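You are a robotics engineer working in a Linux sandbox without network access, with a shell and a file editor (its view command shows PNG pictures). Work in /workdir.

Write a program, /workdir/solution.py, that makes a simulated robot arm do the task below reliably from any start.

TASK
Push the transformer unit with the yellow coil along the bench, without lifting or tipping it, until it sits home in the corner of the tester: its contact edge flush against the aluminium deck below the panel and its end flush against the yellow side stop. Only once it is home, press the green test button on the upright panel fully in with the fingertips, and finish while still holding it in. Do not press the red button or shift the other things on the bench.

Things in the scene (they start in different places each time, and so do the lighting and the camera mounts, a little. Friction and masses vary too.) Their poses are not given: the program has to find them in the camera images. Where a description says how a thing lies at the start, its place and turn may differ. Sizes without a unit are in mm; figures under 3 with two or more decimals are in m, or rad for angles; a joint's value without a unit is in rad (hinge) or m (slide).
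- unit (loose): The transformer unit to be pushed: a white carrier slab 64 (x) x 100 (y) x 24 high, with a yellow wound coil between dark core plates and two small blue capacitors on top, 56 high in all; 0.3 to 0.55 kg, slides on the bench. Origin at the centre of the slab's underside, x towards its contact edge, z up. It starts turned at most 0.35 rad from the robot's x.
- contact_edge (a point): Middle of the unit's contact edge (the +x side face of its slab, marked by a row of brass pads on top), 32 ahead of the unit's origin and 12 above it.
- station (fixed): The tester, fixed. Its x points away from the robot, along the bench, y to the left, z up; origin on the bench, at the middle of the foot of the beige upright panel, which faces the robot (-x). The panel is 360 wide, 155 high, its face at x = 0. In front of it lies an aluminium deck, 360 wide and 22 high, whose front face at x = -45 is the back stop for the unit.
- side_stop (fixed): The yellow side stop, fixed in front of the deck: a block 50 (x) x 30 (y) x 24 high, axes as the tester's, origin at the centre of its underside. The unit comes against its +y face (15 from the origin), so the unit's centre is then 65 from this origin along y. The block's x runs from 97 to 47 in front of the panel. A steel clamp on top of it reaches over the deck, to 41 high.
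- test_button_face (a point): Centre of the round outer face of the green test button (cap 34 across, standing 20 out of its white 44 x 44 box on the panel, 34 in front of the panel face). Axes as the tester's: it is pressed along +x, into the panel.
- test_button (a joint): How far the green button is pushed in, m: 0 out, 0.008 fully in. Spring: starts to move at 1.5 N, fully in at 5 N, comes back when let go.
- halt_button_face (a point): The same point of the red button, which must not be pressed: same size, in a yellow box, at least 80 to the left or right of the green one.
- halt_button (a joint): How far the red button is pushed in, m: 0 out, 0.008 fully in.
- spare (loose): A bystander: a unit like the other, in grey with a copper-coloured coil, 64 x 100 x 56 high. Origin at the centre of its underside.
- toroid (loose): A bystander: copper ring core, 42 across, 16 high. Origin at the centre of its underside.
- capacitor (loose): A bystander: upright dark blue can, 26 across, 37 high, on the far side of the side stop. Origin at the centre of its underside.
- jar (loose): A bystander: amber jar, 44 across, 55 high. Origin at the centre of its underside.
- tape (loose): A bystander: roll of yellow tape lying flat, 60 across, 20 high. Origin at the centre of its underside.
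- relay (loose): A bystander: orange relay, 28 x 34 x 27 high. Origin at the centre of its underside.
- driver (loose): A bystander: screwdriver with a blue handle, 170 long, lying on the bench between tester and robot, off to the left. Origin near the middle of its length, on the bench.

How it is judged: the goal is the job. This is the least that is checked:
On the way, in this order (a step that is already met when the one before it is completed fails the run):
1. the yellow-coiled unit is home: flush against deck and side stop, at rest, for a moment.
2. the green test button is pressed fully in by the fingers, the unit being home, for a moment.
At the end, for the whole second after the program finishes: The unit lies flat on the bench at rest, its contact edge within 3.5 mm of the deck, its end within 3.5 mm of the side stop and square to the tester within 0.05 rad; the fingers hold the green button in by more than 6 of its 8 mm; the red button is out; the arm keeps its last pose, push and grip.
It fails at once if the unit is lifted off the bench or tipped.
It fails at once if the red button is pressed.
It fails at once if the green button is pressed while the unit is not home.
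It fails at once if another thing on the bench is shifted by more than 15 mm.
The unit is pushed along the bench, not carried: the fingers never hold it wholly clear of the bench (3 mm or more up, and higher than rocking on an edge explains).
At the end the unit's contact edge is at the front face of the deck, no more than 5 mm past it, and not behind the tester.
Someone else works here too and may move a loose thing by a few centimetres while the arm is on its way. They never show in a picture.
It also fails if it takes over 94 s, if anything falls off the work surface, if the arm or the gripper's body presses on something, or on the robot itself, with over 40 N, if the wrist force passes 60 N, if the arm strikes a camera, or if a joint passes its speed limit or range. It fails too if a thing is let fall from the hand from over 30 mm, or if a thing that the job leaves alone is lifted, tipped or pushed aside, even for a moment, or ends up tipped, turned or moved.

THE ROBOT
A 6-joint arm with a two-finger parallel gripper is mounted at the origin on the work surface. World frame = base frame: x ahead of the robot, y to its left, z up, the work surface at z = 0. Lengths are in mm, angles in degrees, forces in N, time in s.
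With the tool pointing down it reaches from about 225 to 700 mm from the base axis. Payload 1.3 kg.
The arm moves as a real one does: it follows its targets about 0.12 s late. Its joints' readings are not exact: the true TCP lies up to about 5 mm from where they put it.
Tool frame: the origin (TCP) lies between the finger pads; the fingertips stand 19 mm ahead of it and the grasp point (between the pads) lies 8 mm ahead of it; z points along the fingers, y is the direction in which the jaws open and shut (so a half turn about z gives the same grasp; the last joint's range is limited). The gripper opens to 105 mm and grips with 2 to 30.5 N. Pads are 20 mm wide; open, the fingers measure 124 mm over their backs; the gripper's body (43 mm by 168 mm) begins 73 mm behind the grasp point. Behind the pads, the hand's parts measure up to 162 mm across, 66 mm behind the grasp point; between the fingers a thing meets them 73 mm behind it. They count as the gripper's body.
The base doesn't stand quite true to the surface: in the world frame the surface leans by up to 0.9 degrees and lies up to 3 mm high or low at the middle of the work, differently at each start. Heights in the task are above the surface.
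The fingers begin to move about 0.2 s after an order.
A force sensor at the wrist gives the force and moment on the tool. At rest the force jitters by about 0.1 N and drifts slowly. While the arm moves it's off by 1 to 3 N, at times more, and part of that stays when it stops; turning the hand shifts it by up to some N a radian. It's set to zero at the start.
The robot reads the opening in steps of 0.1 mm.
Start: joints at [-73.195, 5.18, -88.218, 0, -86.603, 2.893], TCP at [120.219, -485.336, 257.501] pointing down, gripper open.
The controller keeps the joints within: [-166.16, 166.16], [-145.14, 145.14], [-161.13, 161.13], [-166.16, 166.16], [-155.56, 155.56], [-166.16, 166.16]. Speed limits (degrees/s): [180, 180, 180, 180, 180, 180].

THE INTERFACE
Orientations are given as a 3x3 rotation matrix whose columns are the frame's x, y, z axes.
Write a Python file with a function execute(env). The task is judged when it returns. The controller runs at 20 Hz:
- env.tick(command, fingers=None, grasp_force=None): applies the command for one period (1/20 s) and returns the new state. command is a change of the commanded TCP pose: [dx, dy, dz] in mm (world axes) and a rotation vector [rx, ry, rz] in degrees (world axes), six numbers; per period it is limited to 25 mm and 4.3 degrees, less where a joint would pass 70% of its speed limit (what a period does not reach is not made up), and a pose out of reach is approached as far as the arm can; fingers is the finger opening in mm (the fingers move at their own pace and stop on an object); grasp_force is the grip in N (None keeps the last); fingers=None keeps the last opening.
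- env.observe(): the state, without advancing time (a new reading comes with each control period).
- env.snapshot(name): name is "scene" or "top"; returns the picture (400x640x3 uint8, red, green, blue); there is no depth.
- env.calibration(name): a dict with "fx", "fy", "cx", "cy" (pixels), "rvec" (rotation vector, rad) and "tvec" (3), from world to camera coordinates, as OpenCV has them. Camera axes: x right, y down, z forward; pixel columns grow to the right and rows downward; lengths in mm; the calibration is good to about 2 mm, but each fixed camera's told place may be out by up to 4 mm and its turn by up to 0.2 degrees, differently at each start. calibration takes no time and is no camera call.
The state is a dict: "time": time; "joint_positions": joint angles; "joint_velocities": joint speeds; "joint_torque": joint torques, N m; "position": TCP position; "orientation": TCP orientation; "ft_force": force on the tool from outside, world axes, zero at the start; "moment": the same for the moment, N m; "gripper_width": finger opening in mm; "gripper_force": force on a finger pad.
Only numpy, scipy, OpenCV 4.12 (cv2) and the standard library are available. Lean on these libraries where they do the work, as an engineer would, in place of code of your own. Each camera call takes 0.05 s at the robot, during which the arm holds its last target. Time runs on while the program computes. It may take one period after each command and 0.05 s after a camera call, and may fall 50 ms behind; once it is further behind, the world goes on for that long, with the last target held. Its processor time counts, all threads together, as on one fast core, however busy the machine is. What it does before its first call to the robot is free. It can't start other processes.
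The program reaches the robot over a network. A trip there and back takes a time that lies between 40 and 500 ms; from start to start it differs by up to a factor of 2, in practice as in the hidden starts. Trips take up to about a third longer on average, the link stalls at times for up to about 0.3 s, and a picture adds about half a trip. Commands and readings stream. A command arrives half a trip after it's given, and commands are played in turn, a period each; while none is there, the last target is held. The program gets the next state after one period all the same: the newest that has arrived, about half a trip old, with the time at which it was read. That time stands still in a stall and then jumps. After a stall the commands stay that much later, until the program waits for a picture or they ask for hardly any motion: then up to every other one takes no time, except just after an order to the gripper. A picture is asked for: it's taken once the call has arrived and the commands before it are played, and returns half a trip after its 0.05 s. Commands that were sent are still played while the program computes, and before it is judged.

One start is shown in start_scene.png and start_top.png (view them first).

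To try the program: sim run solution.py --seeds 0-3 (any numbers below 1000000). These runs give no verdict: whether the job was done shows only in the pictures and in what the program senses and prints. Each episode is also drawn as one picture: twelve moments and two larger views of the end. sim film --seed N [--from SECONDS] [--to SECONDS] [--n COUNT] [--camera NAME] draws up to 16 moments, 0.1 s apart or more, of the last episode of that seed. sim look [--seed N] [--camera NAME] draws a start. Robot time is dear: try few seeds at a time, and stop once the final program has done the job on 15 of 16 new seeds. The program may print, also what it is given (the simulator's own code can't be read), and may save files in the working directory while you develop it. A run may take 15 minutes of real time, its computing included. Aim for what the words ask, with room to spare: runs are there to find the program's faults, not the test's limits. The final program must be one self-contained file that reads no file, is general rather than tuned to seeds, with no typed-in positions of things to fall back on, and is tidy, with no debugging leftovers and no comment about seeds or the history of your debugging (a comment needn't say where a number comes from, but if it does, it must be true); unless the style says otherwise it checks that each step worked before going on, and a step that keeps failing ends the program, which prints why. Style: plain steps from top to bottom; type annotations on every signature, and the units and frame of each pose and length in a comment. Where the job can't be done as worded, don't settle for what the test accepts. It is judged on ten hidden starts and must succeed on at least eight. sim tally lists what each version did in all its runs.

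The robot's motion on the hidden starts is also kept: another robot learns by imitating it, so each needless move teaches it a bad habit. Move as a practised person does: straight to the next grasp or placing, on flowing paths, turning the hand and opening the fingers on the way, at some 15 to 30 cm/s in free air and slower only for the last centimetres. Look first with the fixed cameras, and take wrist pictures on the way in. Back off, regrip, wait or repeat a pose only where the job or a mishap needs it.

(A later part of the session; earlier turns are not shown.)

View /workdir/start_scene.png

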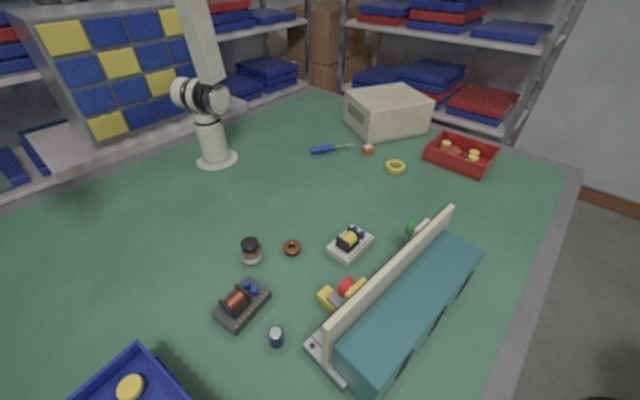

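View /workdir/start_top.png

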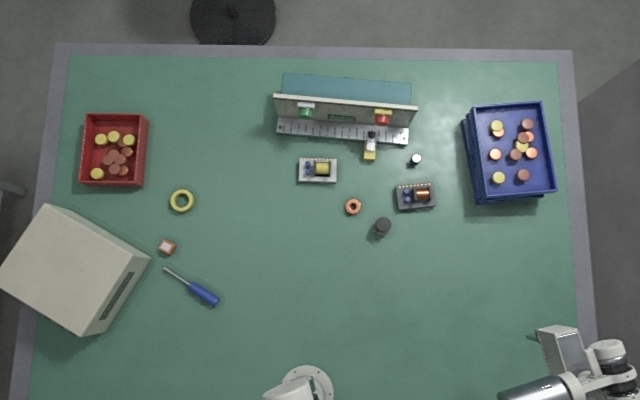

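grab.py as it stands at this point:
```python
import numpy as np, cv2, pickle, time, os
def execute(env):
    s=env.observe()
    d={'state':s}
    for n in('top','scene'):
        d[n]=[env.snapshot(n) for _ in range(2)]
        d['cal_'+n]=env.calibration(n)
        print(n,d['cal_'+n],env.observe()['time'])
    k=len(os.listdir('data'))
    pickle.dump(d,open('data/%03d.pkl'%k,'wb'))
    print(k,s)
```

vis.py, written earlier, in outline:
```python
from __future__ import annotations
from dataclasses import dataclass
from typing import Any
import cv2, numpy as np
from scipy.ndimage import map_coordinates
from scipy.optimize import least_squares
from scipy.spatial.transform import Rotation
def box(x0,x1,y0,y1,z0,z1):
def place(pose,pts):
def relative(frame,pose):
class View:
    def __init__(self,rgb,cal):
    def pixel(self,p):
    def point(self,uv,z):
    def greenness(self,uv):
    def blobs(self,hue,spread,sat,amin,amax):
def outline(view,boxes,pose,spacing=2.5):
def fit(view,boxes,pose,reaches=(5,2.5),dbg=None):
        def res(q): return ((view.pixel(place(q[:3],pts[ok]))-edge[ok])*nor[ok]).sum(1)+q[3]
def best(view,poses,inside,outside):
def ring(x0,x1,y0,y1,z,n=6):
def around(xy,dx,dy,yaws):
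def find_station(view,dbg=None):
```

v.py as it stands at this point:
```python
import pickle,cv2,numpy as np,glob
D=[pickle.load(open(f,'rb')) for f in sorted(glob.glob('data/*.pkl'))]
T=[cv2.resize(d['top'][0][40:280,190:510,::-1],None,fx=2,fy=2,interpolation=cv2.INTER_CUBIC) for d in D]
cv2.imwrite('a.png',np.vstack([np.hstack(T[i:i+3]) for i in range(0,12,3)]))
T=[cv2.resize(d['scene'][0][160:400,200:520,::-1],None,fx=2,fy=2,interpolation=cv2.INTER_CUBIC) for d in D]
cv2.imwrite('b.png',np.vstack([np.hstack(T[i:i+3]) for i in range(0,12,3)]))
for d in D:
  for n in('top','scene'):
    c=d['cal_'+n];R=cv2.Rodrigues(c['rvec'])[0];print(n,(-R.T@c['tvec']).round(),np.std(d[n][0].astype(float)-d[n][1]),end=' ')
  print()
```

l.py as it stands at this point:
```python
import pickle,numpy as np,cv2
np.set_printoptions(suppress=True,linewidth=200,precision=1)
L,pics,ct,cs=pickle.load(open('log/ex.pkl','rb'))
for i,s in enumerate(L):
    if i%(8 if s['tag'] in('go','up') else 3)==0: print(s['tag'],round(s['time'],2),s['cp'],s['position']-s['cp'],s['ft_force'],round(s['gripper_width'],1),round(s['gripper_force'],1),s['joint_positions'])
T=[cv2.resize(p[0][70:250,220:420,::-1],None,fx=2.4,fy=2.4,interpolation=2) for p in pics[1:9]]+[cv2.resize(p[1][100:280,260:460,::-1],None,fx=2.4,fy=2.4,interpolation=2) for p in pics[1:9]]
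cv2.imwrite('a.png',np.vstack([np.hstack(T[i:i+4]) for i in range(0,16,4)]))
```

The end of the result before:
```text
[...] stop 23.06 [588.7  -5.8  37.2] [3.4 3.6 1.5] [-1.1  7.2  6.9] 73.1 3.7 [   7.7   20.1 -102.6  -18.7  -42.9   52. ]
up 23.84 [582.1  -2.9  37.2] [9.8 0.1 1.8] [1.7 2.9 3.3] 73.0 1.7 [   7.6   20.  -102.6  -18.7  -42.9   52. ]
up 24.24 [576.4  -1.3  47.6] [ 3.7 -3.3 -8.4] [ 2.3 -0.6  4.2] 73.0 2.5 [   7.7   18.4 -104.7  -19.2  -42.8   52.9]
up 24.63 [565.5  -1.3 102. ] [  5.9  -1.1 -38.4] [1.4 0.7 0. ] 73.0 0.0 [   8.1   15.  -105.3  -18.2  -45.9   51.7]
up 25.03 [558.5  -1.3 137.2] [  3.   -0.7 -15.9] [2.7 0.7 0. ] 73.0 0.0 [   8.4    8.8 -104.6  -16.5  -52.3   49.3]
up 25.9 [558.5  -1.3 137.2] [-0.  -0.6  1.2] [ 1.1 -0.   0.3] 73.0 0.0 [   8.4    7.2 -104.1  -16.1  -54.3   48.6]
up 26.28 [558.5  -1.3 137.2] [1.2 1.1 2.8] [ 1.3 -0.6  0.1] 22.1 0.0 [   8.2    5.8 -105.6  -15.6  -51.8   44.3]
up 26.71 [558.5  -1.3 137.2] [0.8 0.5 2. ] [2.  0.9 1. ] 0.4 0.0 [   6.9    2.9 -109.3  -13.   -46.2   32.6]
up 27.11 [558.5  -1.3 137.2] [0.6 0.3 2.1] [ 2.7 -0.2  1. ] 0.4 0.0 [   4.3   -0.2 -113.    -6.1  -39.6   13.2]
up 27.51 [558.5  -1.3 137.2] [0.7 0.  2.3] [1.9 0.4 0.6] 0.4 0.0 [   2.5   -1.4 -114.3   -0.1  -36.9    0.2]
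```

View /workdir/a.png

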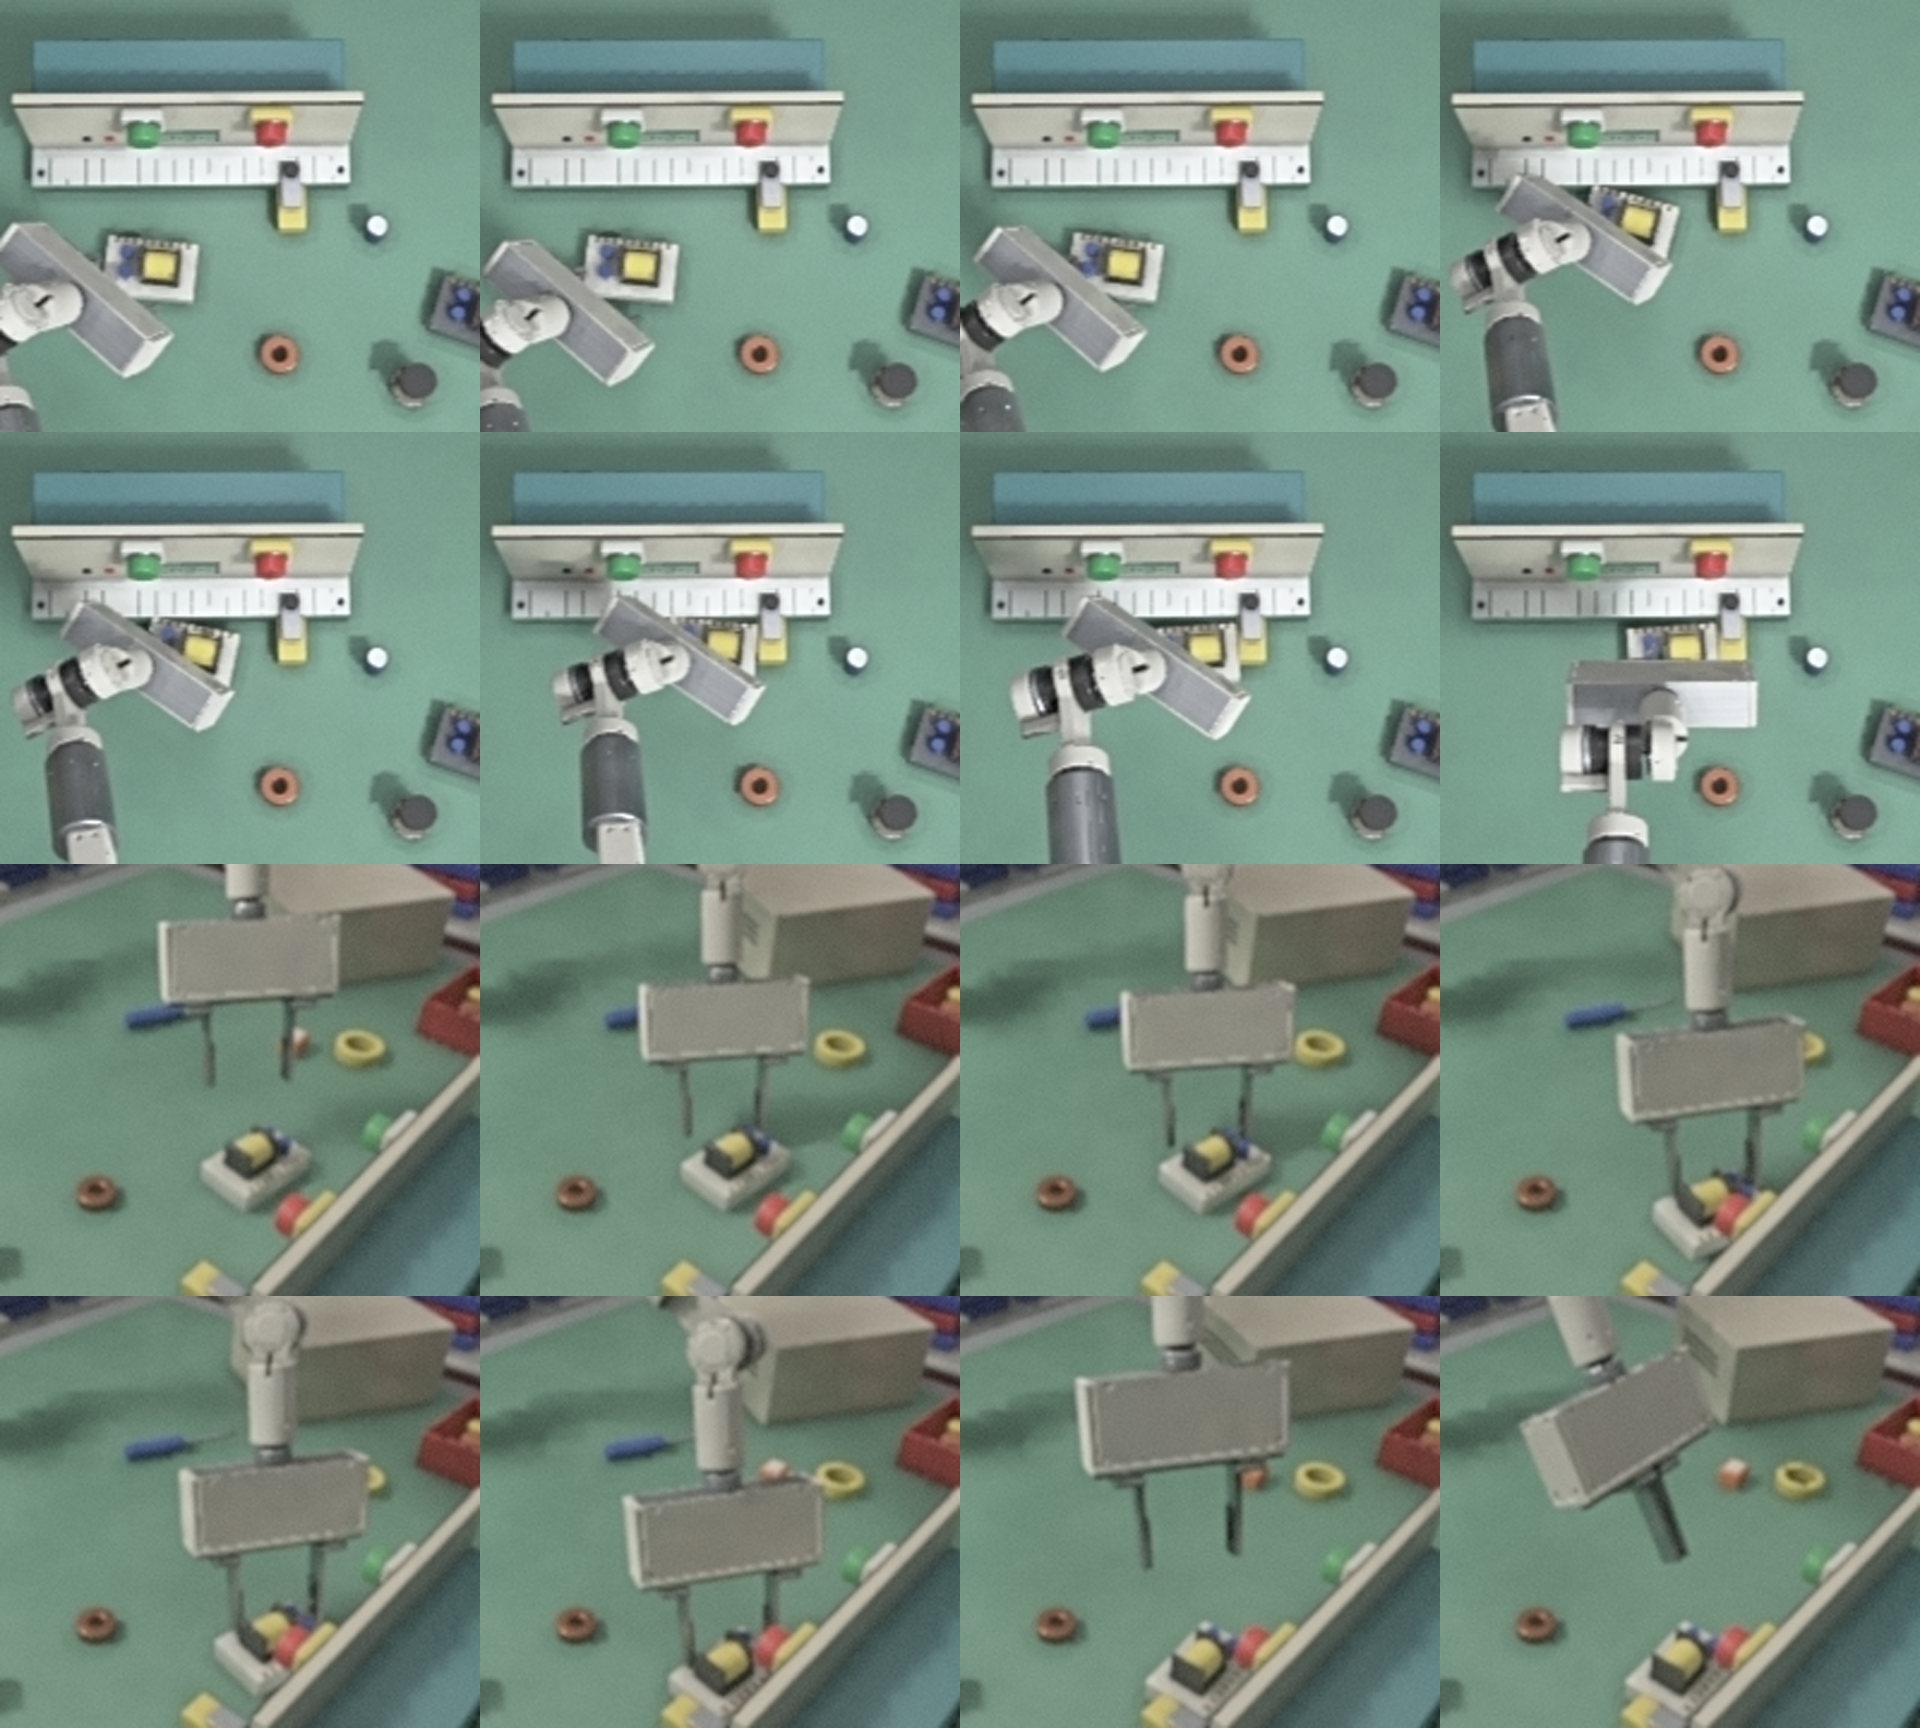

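```bash
cd /workdir; sed -i 's/range(2)/range(1)/; /print/d' grab.py; sim run grab.py --seeds 12-41 | grep -v -E "peaks|^seed"; cat > t2.py <<'E'
from vis import *
import pickle,glob
np.set_printoptions(suppress=True,linewidth=200,precision=2)
T=[]
for k,f in enumerate(sorted(glob.glob('data/*.pkl'))):
    d=pickle.load(open(f,'rb'))
    v=View(d['top'][0],d['cal_top']);g=[]
    s,q=find_station(v,g);u,qu=find_unit(v,g)
    print(k,s,round(q,2),'unit',u,round(qu,2),'rel',relative(s,u),np.round([a[1] for a in g],2))
    X,Y=np.meshgrid(np.arange(80,-380,-1.6),np.arange(520,-240,-1.6),indexing='ij')
    uv=v.pixel(place(s,np.stack([X,Y,X*0+15],-1).reshape(-1,3))).reshape(*X.shape,2).astype('f4')
    im=cv2.remap(v.rgb[...,::-1],uv,None,2);cv2.putText(im,str(k),(5,20),0,.7,(0,0,255),2);T.append(im)
T=T[12:]+T[:2]
cv2.imwrite('a.png',np.vstack([np.hstack(T[i:i+4]) for i in range(0,32,4)]))
L,pics,ct,cs=pickle.load(open('log/ex.pkl','rb'))
cv2.imwrite('b.png',np.vstack([np.hstack([cv2.resize(pics[i][0][120:220,250:380,::-1],None,fx=7,fy=7,interpolation=2) for i in r]) for r in((1,6),(7,8))]))
E
python3 t2.py
```

View /workdir/a.png

View /workdir/b.png

```text
30 run
0 [638.45  84.99  -0.08] 0.87 unit [453.01 170.73   0.45] 0.82 rel [-191.76   70.47    0.53] [-0.35 -0.07]
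1 [614.26 -76.5    0.07] 0.92 unit [441.96 202.35   0.27] 1.0 rel [-151.95  290.45    0.2 ] [-0.24  0.18]
2 [670.02 -86.68  -0.07] 0.87 unit [429.54 188.66   0.25] 1.0 rel [-259.52  257.47    0.32] [-0.85  0.39]
3 [712.58 -90.33   0.01] 0.86 unit [522.26 168.75  -0.17] 1.0 rel [-186.97  261.52   -0.19] [-1.19  0.11]
4 [ 699.76 -104.95   -0.07] 0.86 unit [600.4  207.18   0.05] 1.0 rel [-121.14  304.34    0.12] [-0.41  0.18]
5 [674.37 118.65  -0.04] 0.86 unit [436.06 268.13  -0.08] 1.0 rel [-244.25  139.56   -0.04] [-0.8   0.09]
6 [ 706.28 -108.95   -0.02] 0.87 unit [615.71 142.13  -0.66] 1.0 rel [-95.85 249.11  -0.64] [-0.31  0.2 ]
7 [653.77 -72.71  -0.05] 0.87 unit [543.08 221.33   0.24] 1.0 rel [-124.48  288.48    0.29] [-0.97  0.  ]
8 [691.49  28.48   0.04] 0.86 unit [536.27  59.45  -0.07] 1.0 rel [-153.69   37.87   -0.11] [-0.54  0.3 ]
9 [715.06  22.45   0.05] 0.87 unit [583.09 102.05  -0.22] 1.0 rel [-128.23   85.5    -0.27] [-0.71  0.12]
10 [714.24 -86.26  -0.06] 0.87 unit [582.96  81.92  -0.21] 1.0 rel [-141.11  160.02   -0.15] [-0.51  0.29]
11 [636.46 -96.16  -0.07] 0.87 unit [438.31 275.66   0.24] 1.0 rel [-224.78  356.35    0.31] [-0.63  0.  ]
12 [691.68 -74.08  -0.05] 0.86 unit [542.77 137.16   0.65] 1.0 rel [-159.57  203.31    0.7 ] [-1.11  0.18]
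Traceback (most recent call last):
  File "/workdir/t2.py", line 8, in <module>
    s,q=find_station(v,g);u,qu=find_unit(v,g)
        ~~~~~~~~~~~~^^^^^
  File "/workdir/vis.py", line 89, in find_station
    poses=np.vstack([around(view.point(c,115),[15,24,33],np.arange(-150,151,10),np.arange(-.5,.51,.04)) for c in view.blobs(0,12,.35,50,300)])
ValueError: need at least one array to concatenate
```

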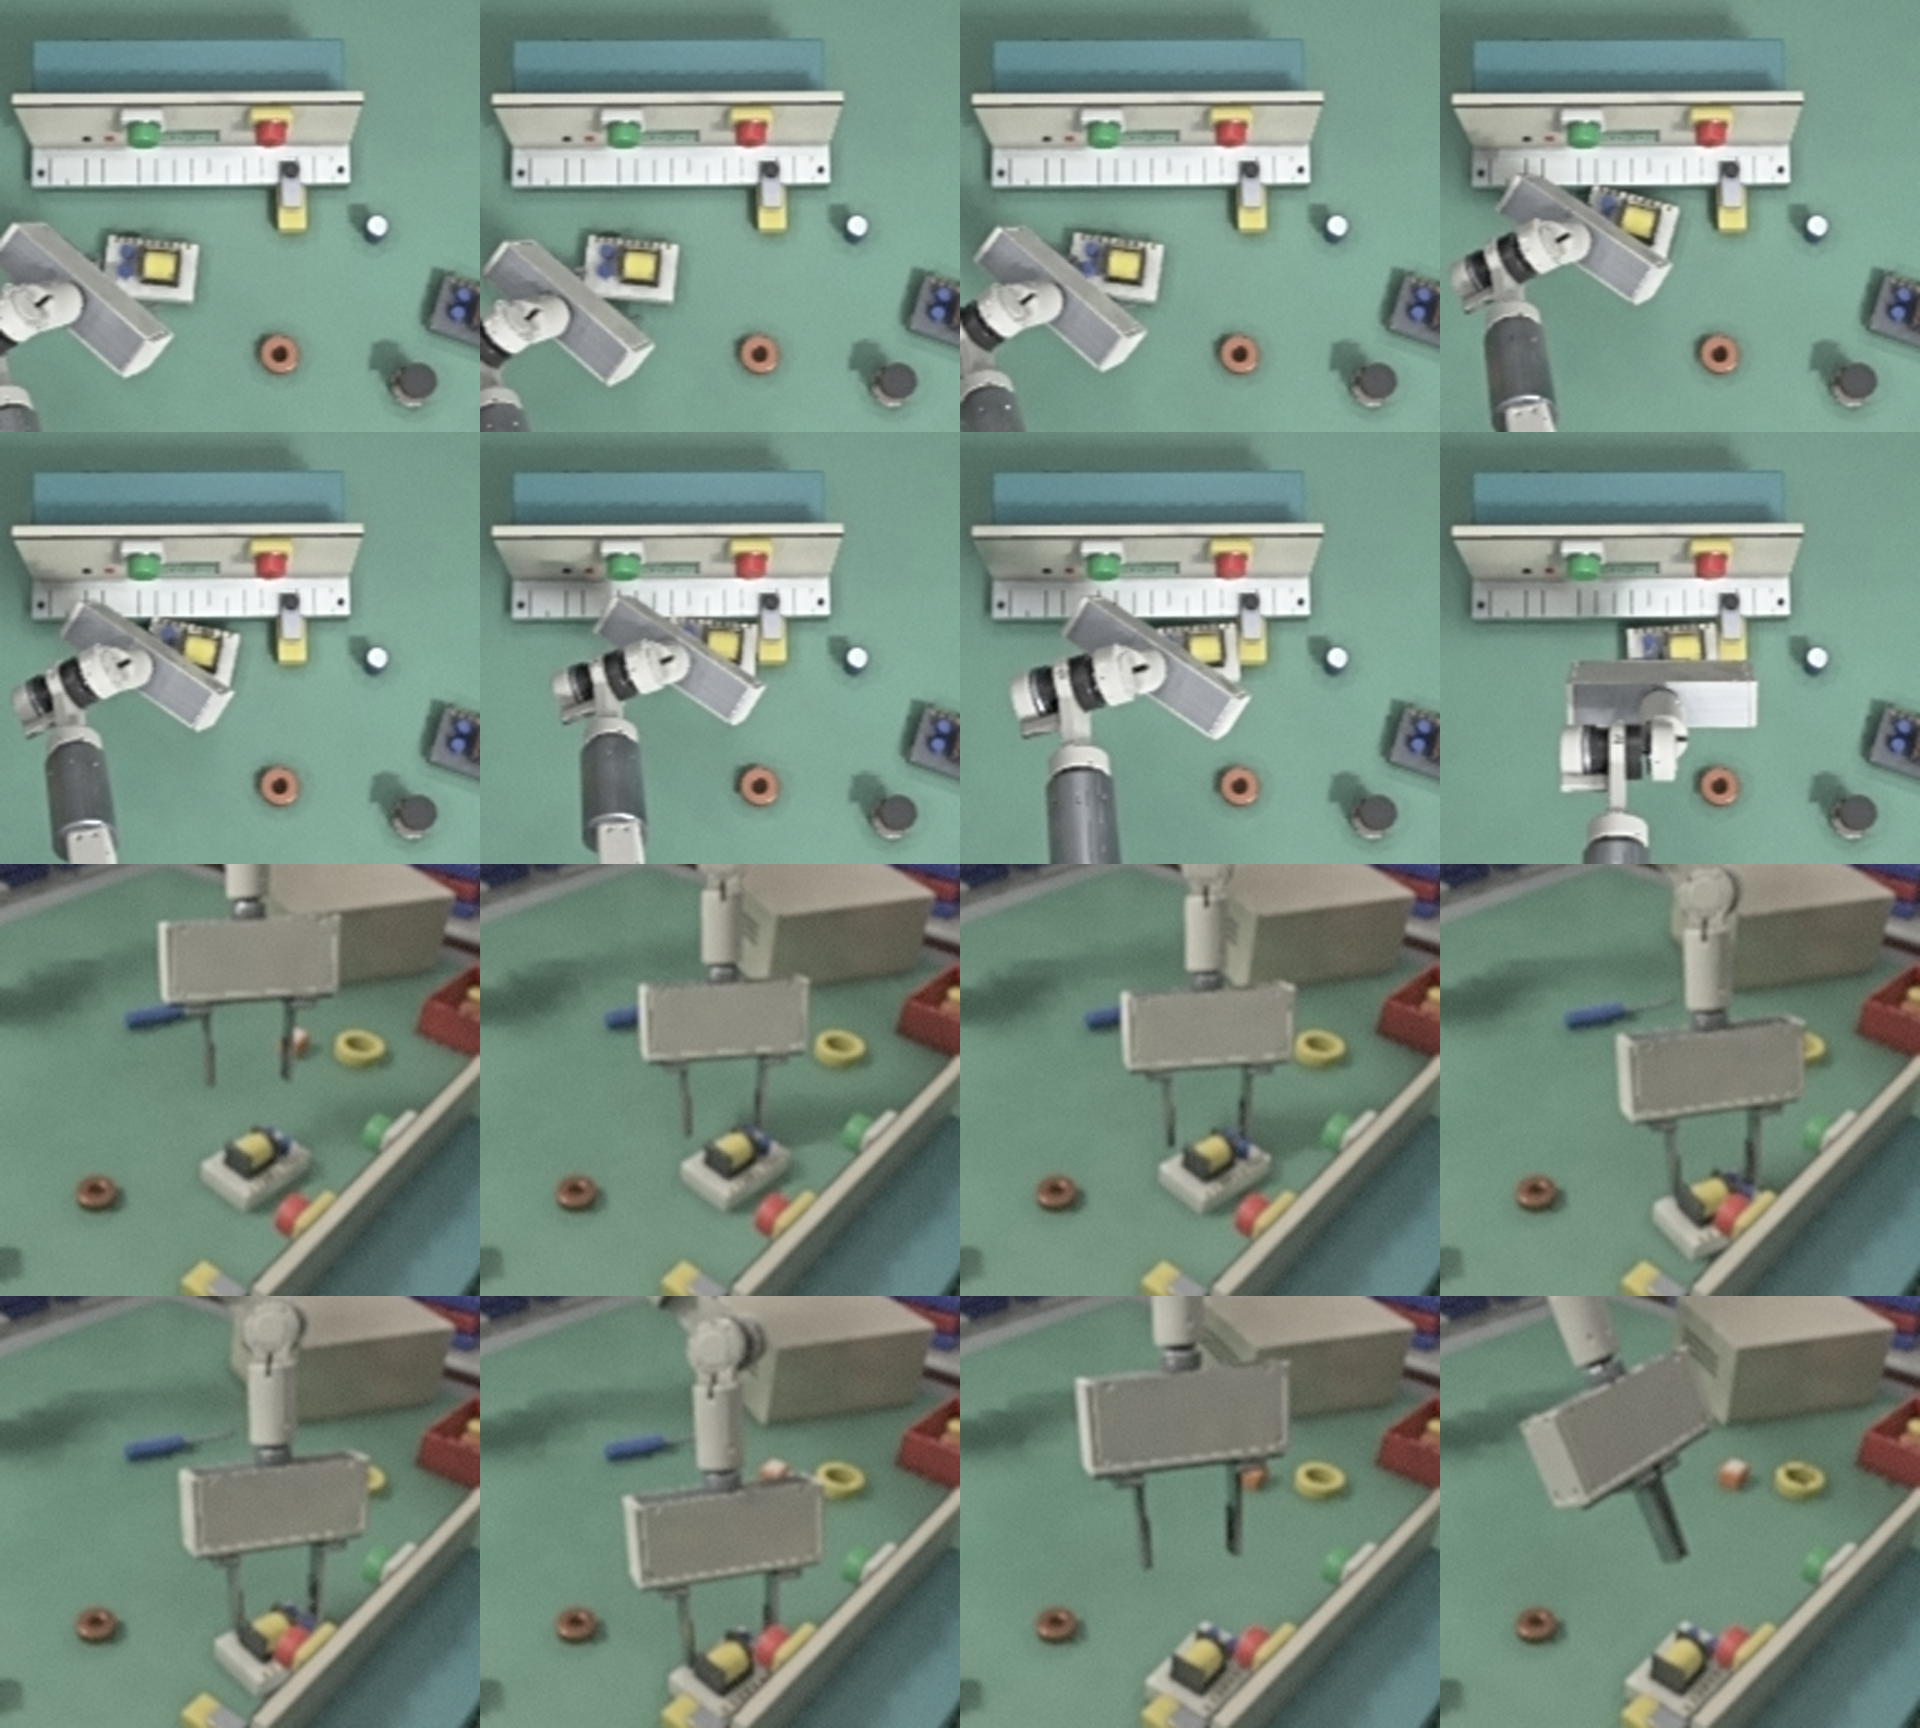

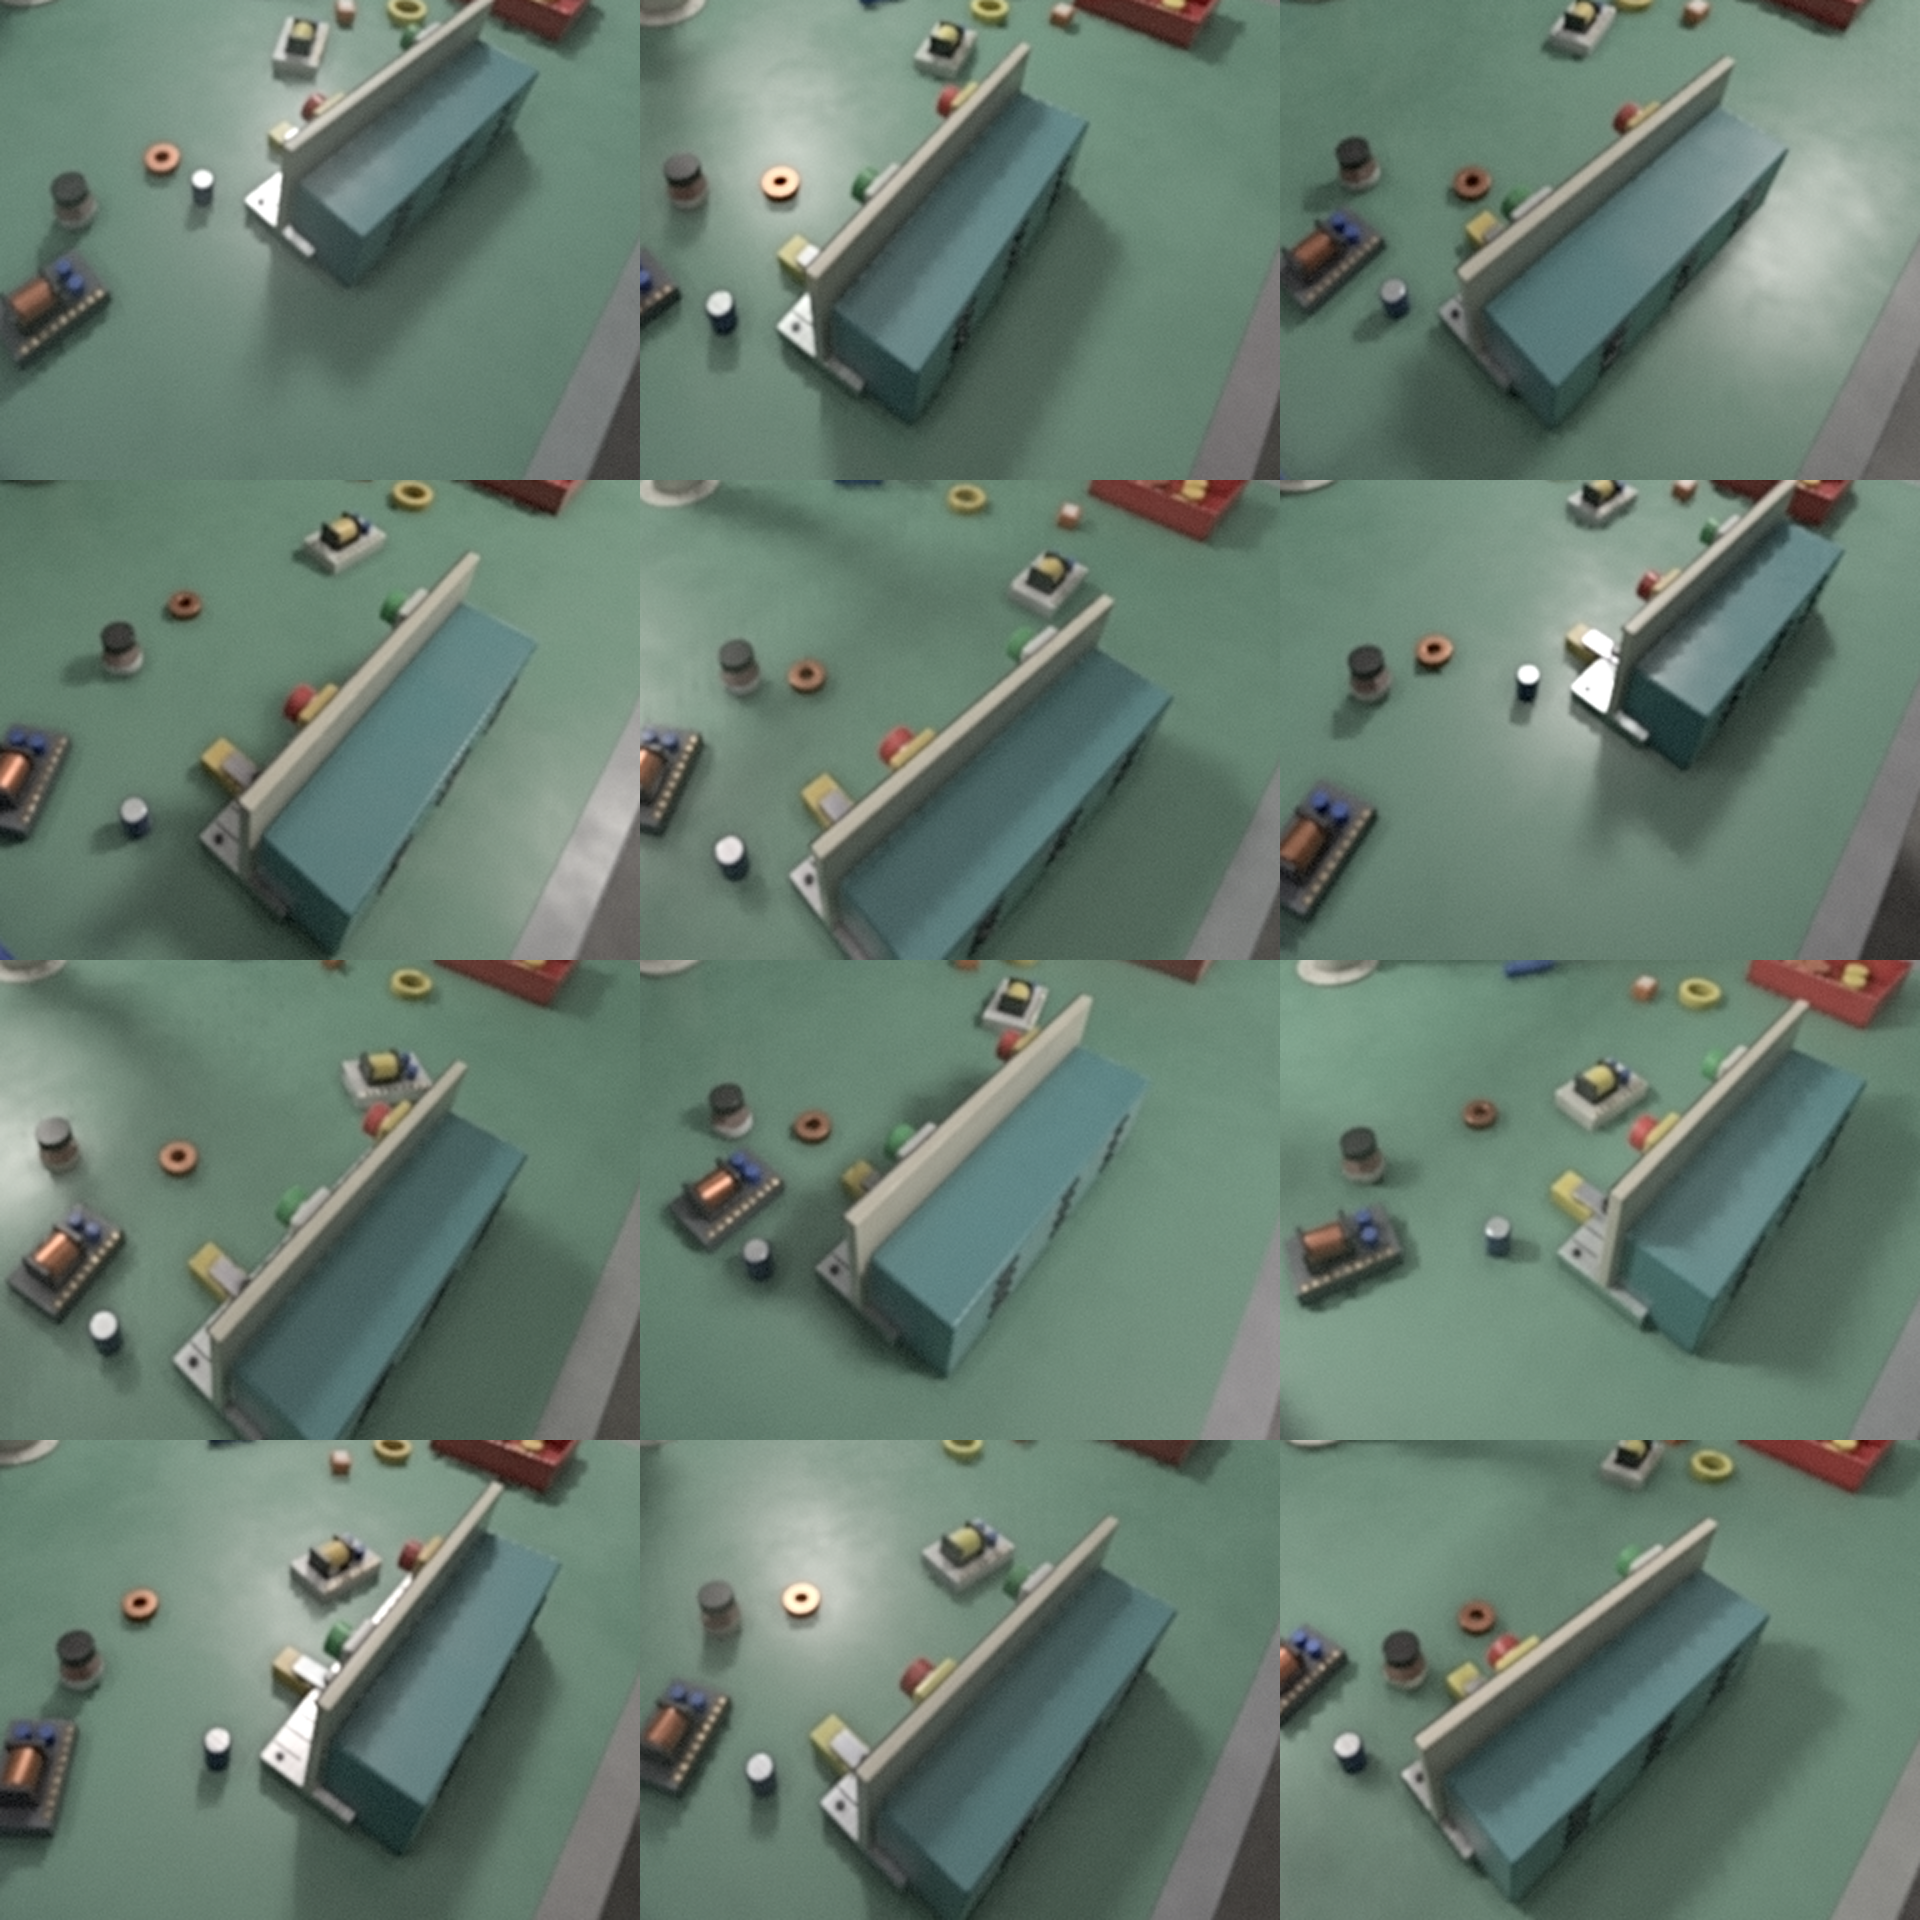

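```bash
cd /workdir; cat > v4.py <<'E'
import pickle,cv2,numpy as np,glob
D=[pickle.load(open(f,'rb')) for f in sorted(glob.glob('data/*.pkl'))][12:]
T=[cv2.resize(d['top'][0][50:290,150:470,::-1],None,fx=1.2,fy=1.2,interpolation=cv2.INTER_CUBIC) for d in D]
for k,t in enumerate(T):cv2.putText(t,str(k+12),(5,20),0,.7,(0,0,255),2)
cv2.imwrite('a.png',np.vstack([np.hstack(T[i:i+5]) for i in range(0,30,5)]))
L,pics,ct,cs=pickle.load(open('log/ex.pkl','rb'))
cv2.imwrite('b.png',np.vstack([np.hstack([cv2.resize(pics[i][0][120:220,250:380,::-1],None,fx=7,fy=7,interpolation=2) for i in r]) for r in((1,6),(7,8))]))
E
python3 v4.py
```

View /workdir/a.png

View /workdir/b.png

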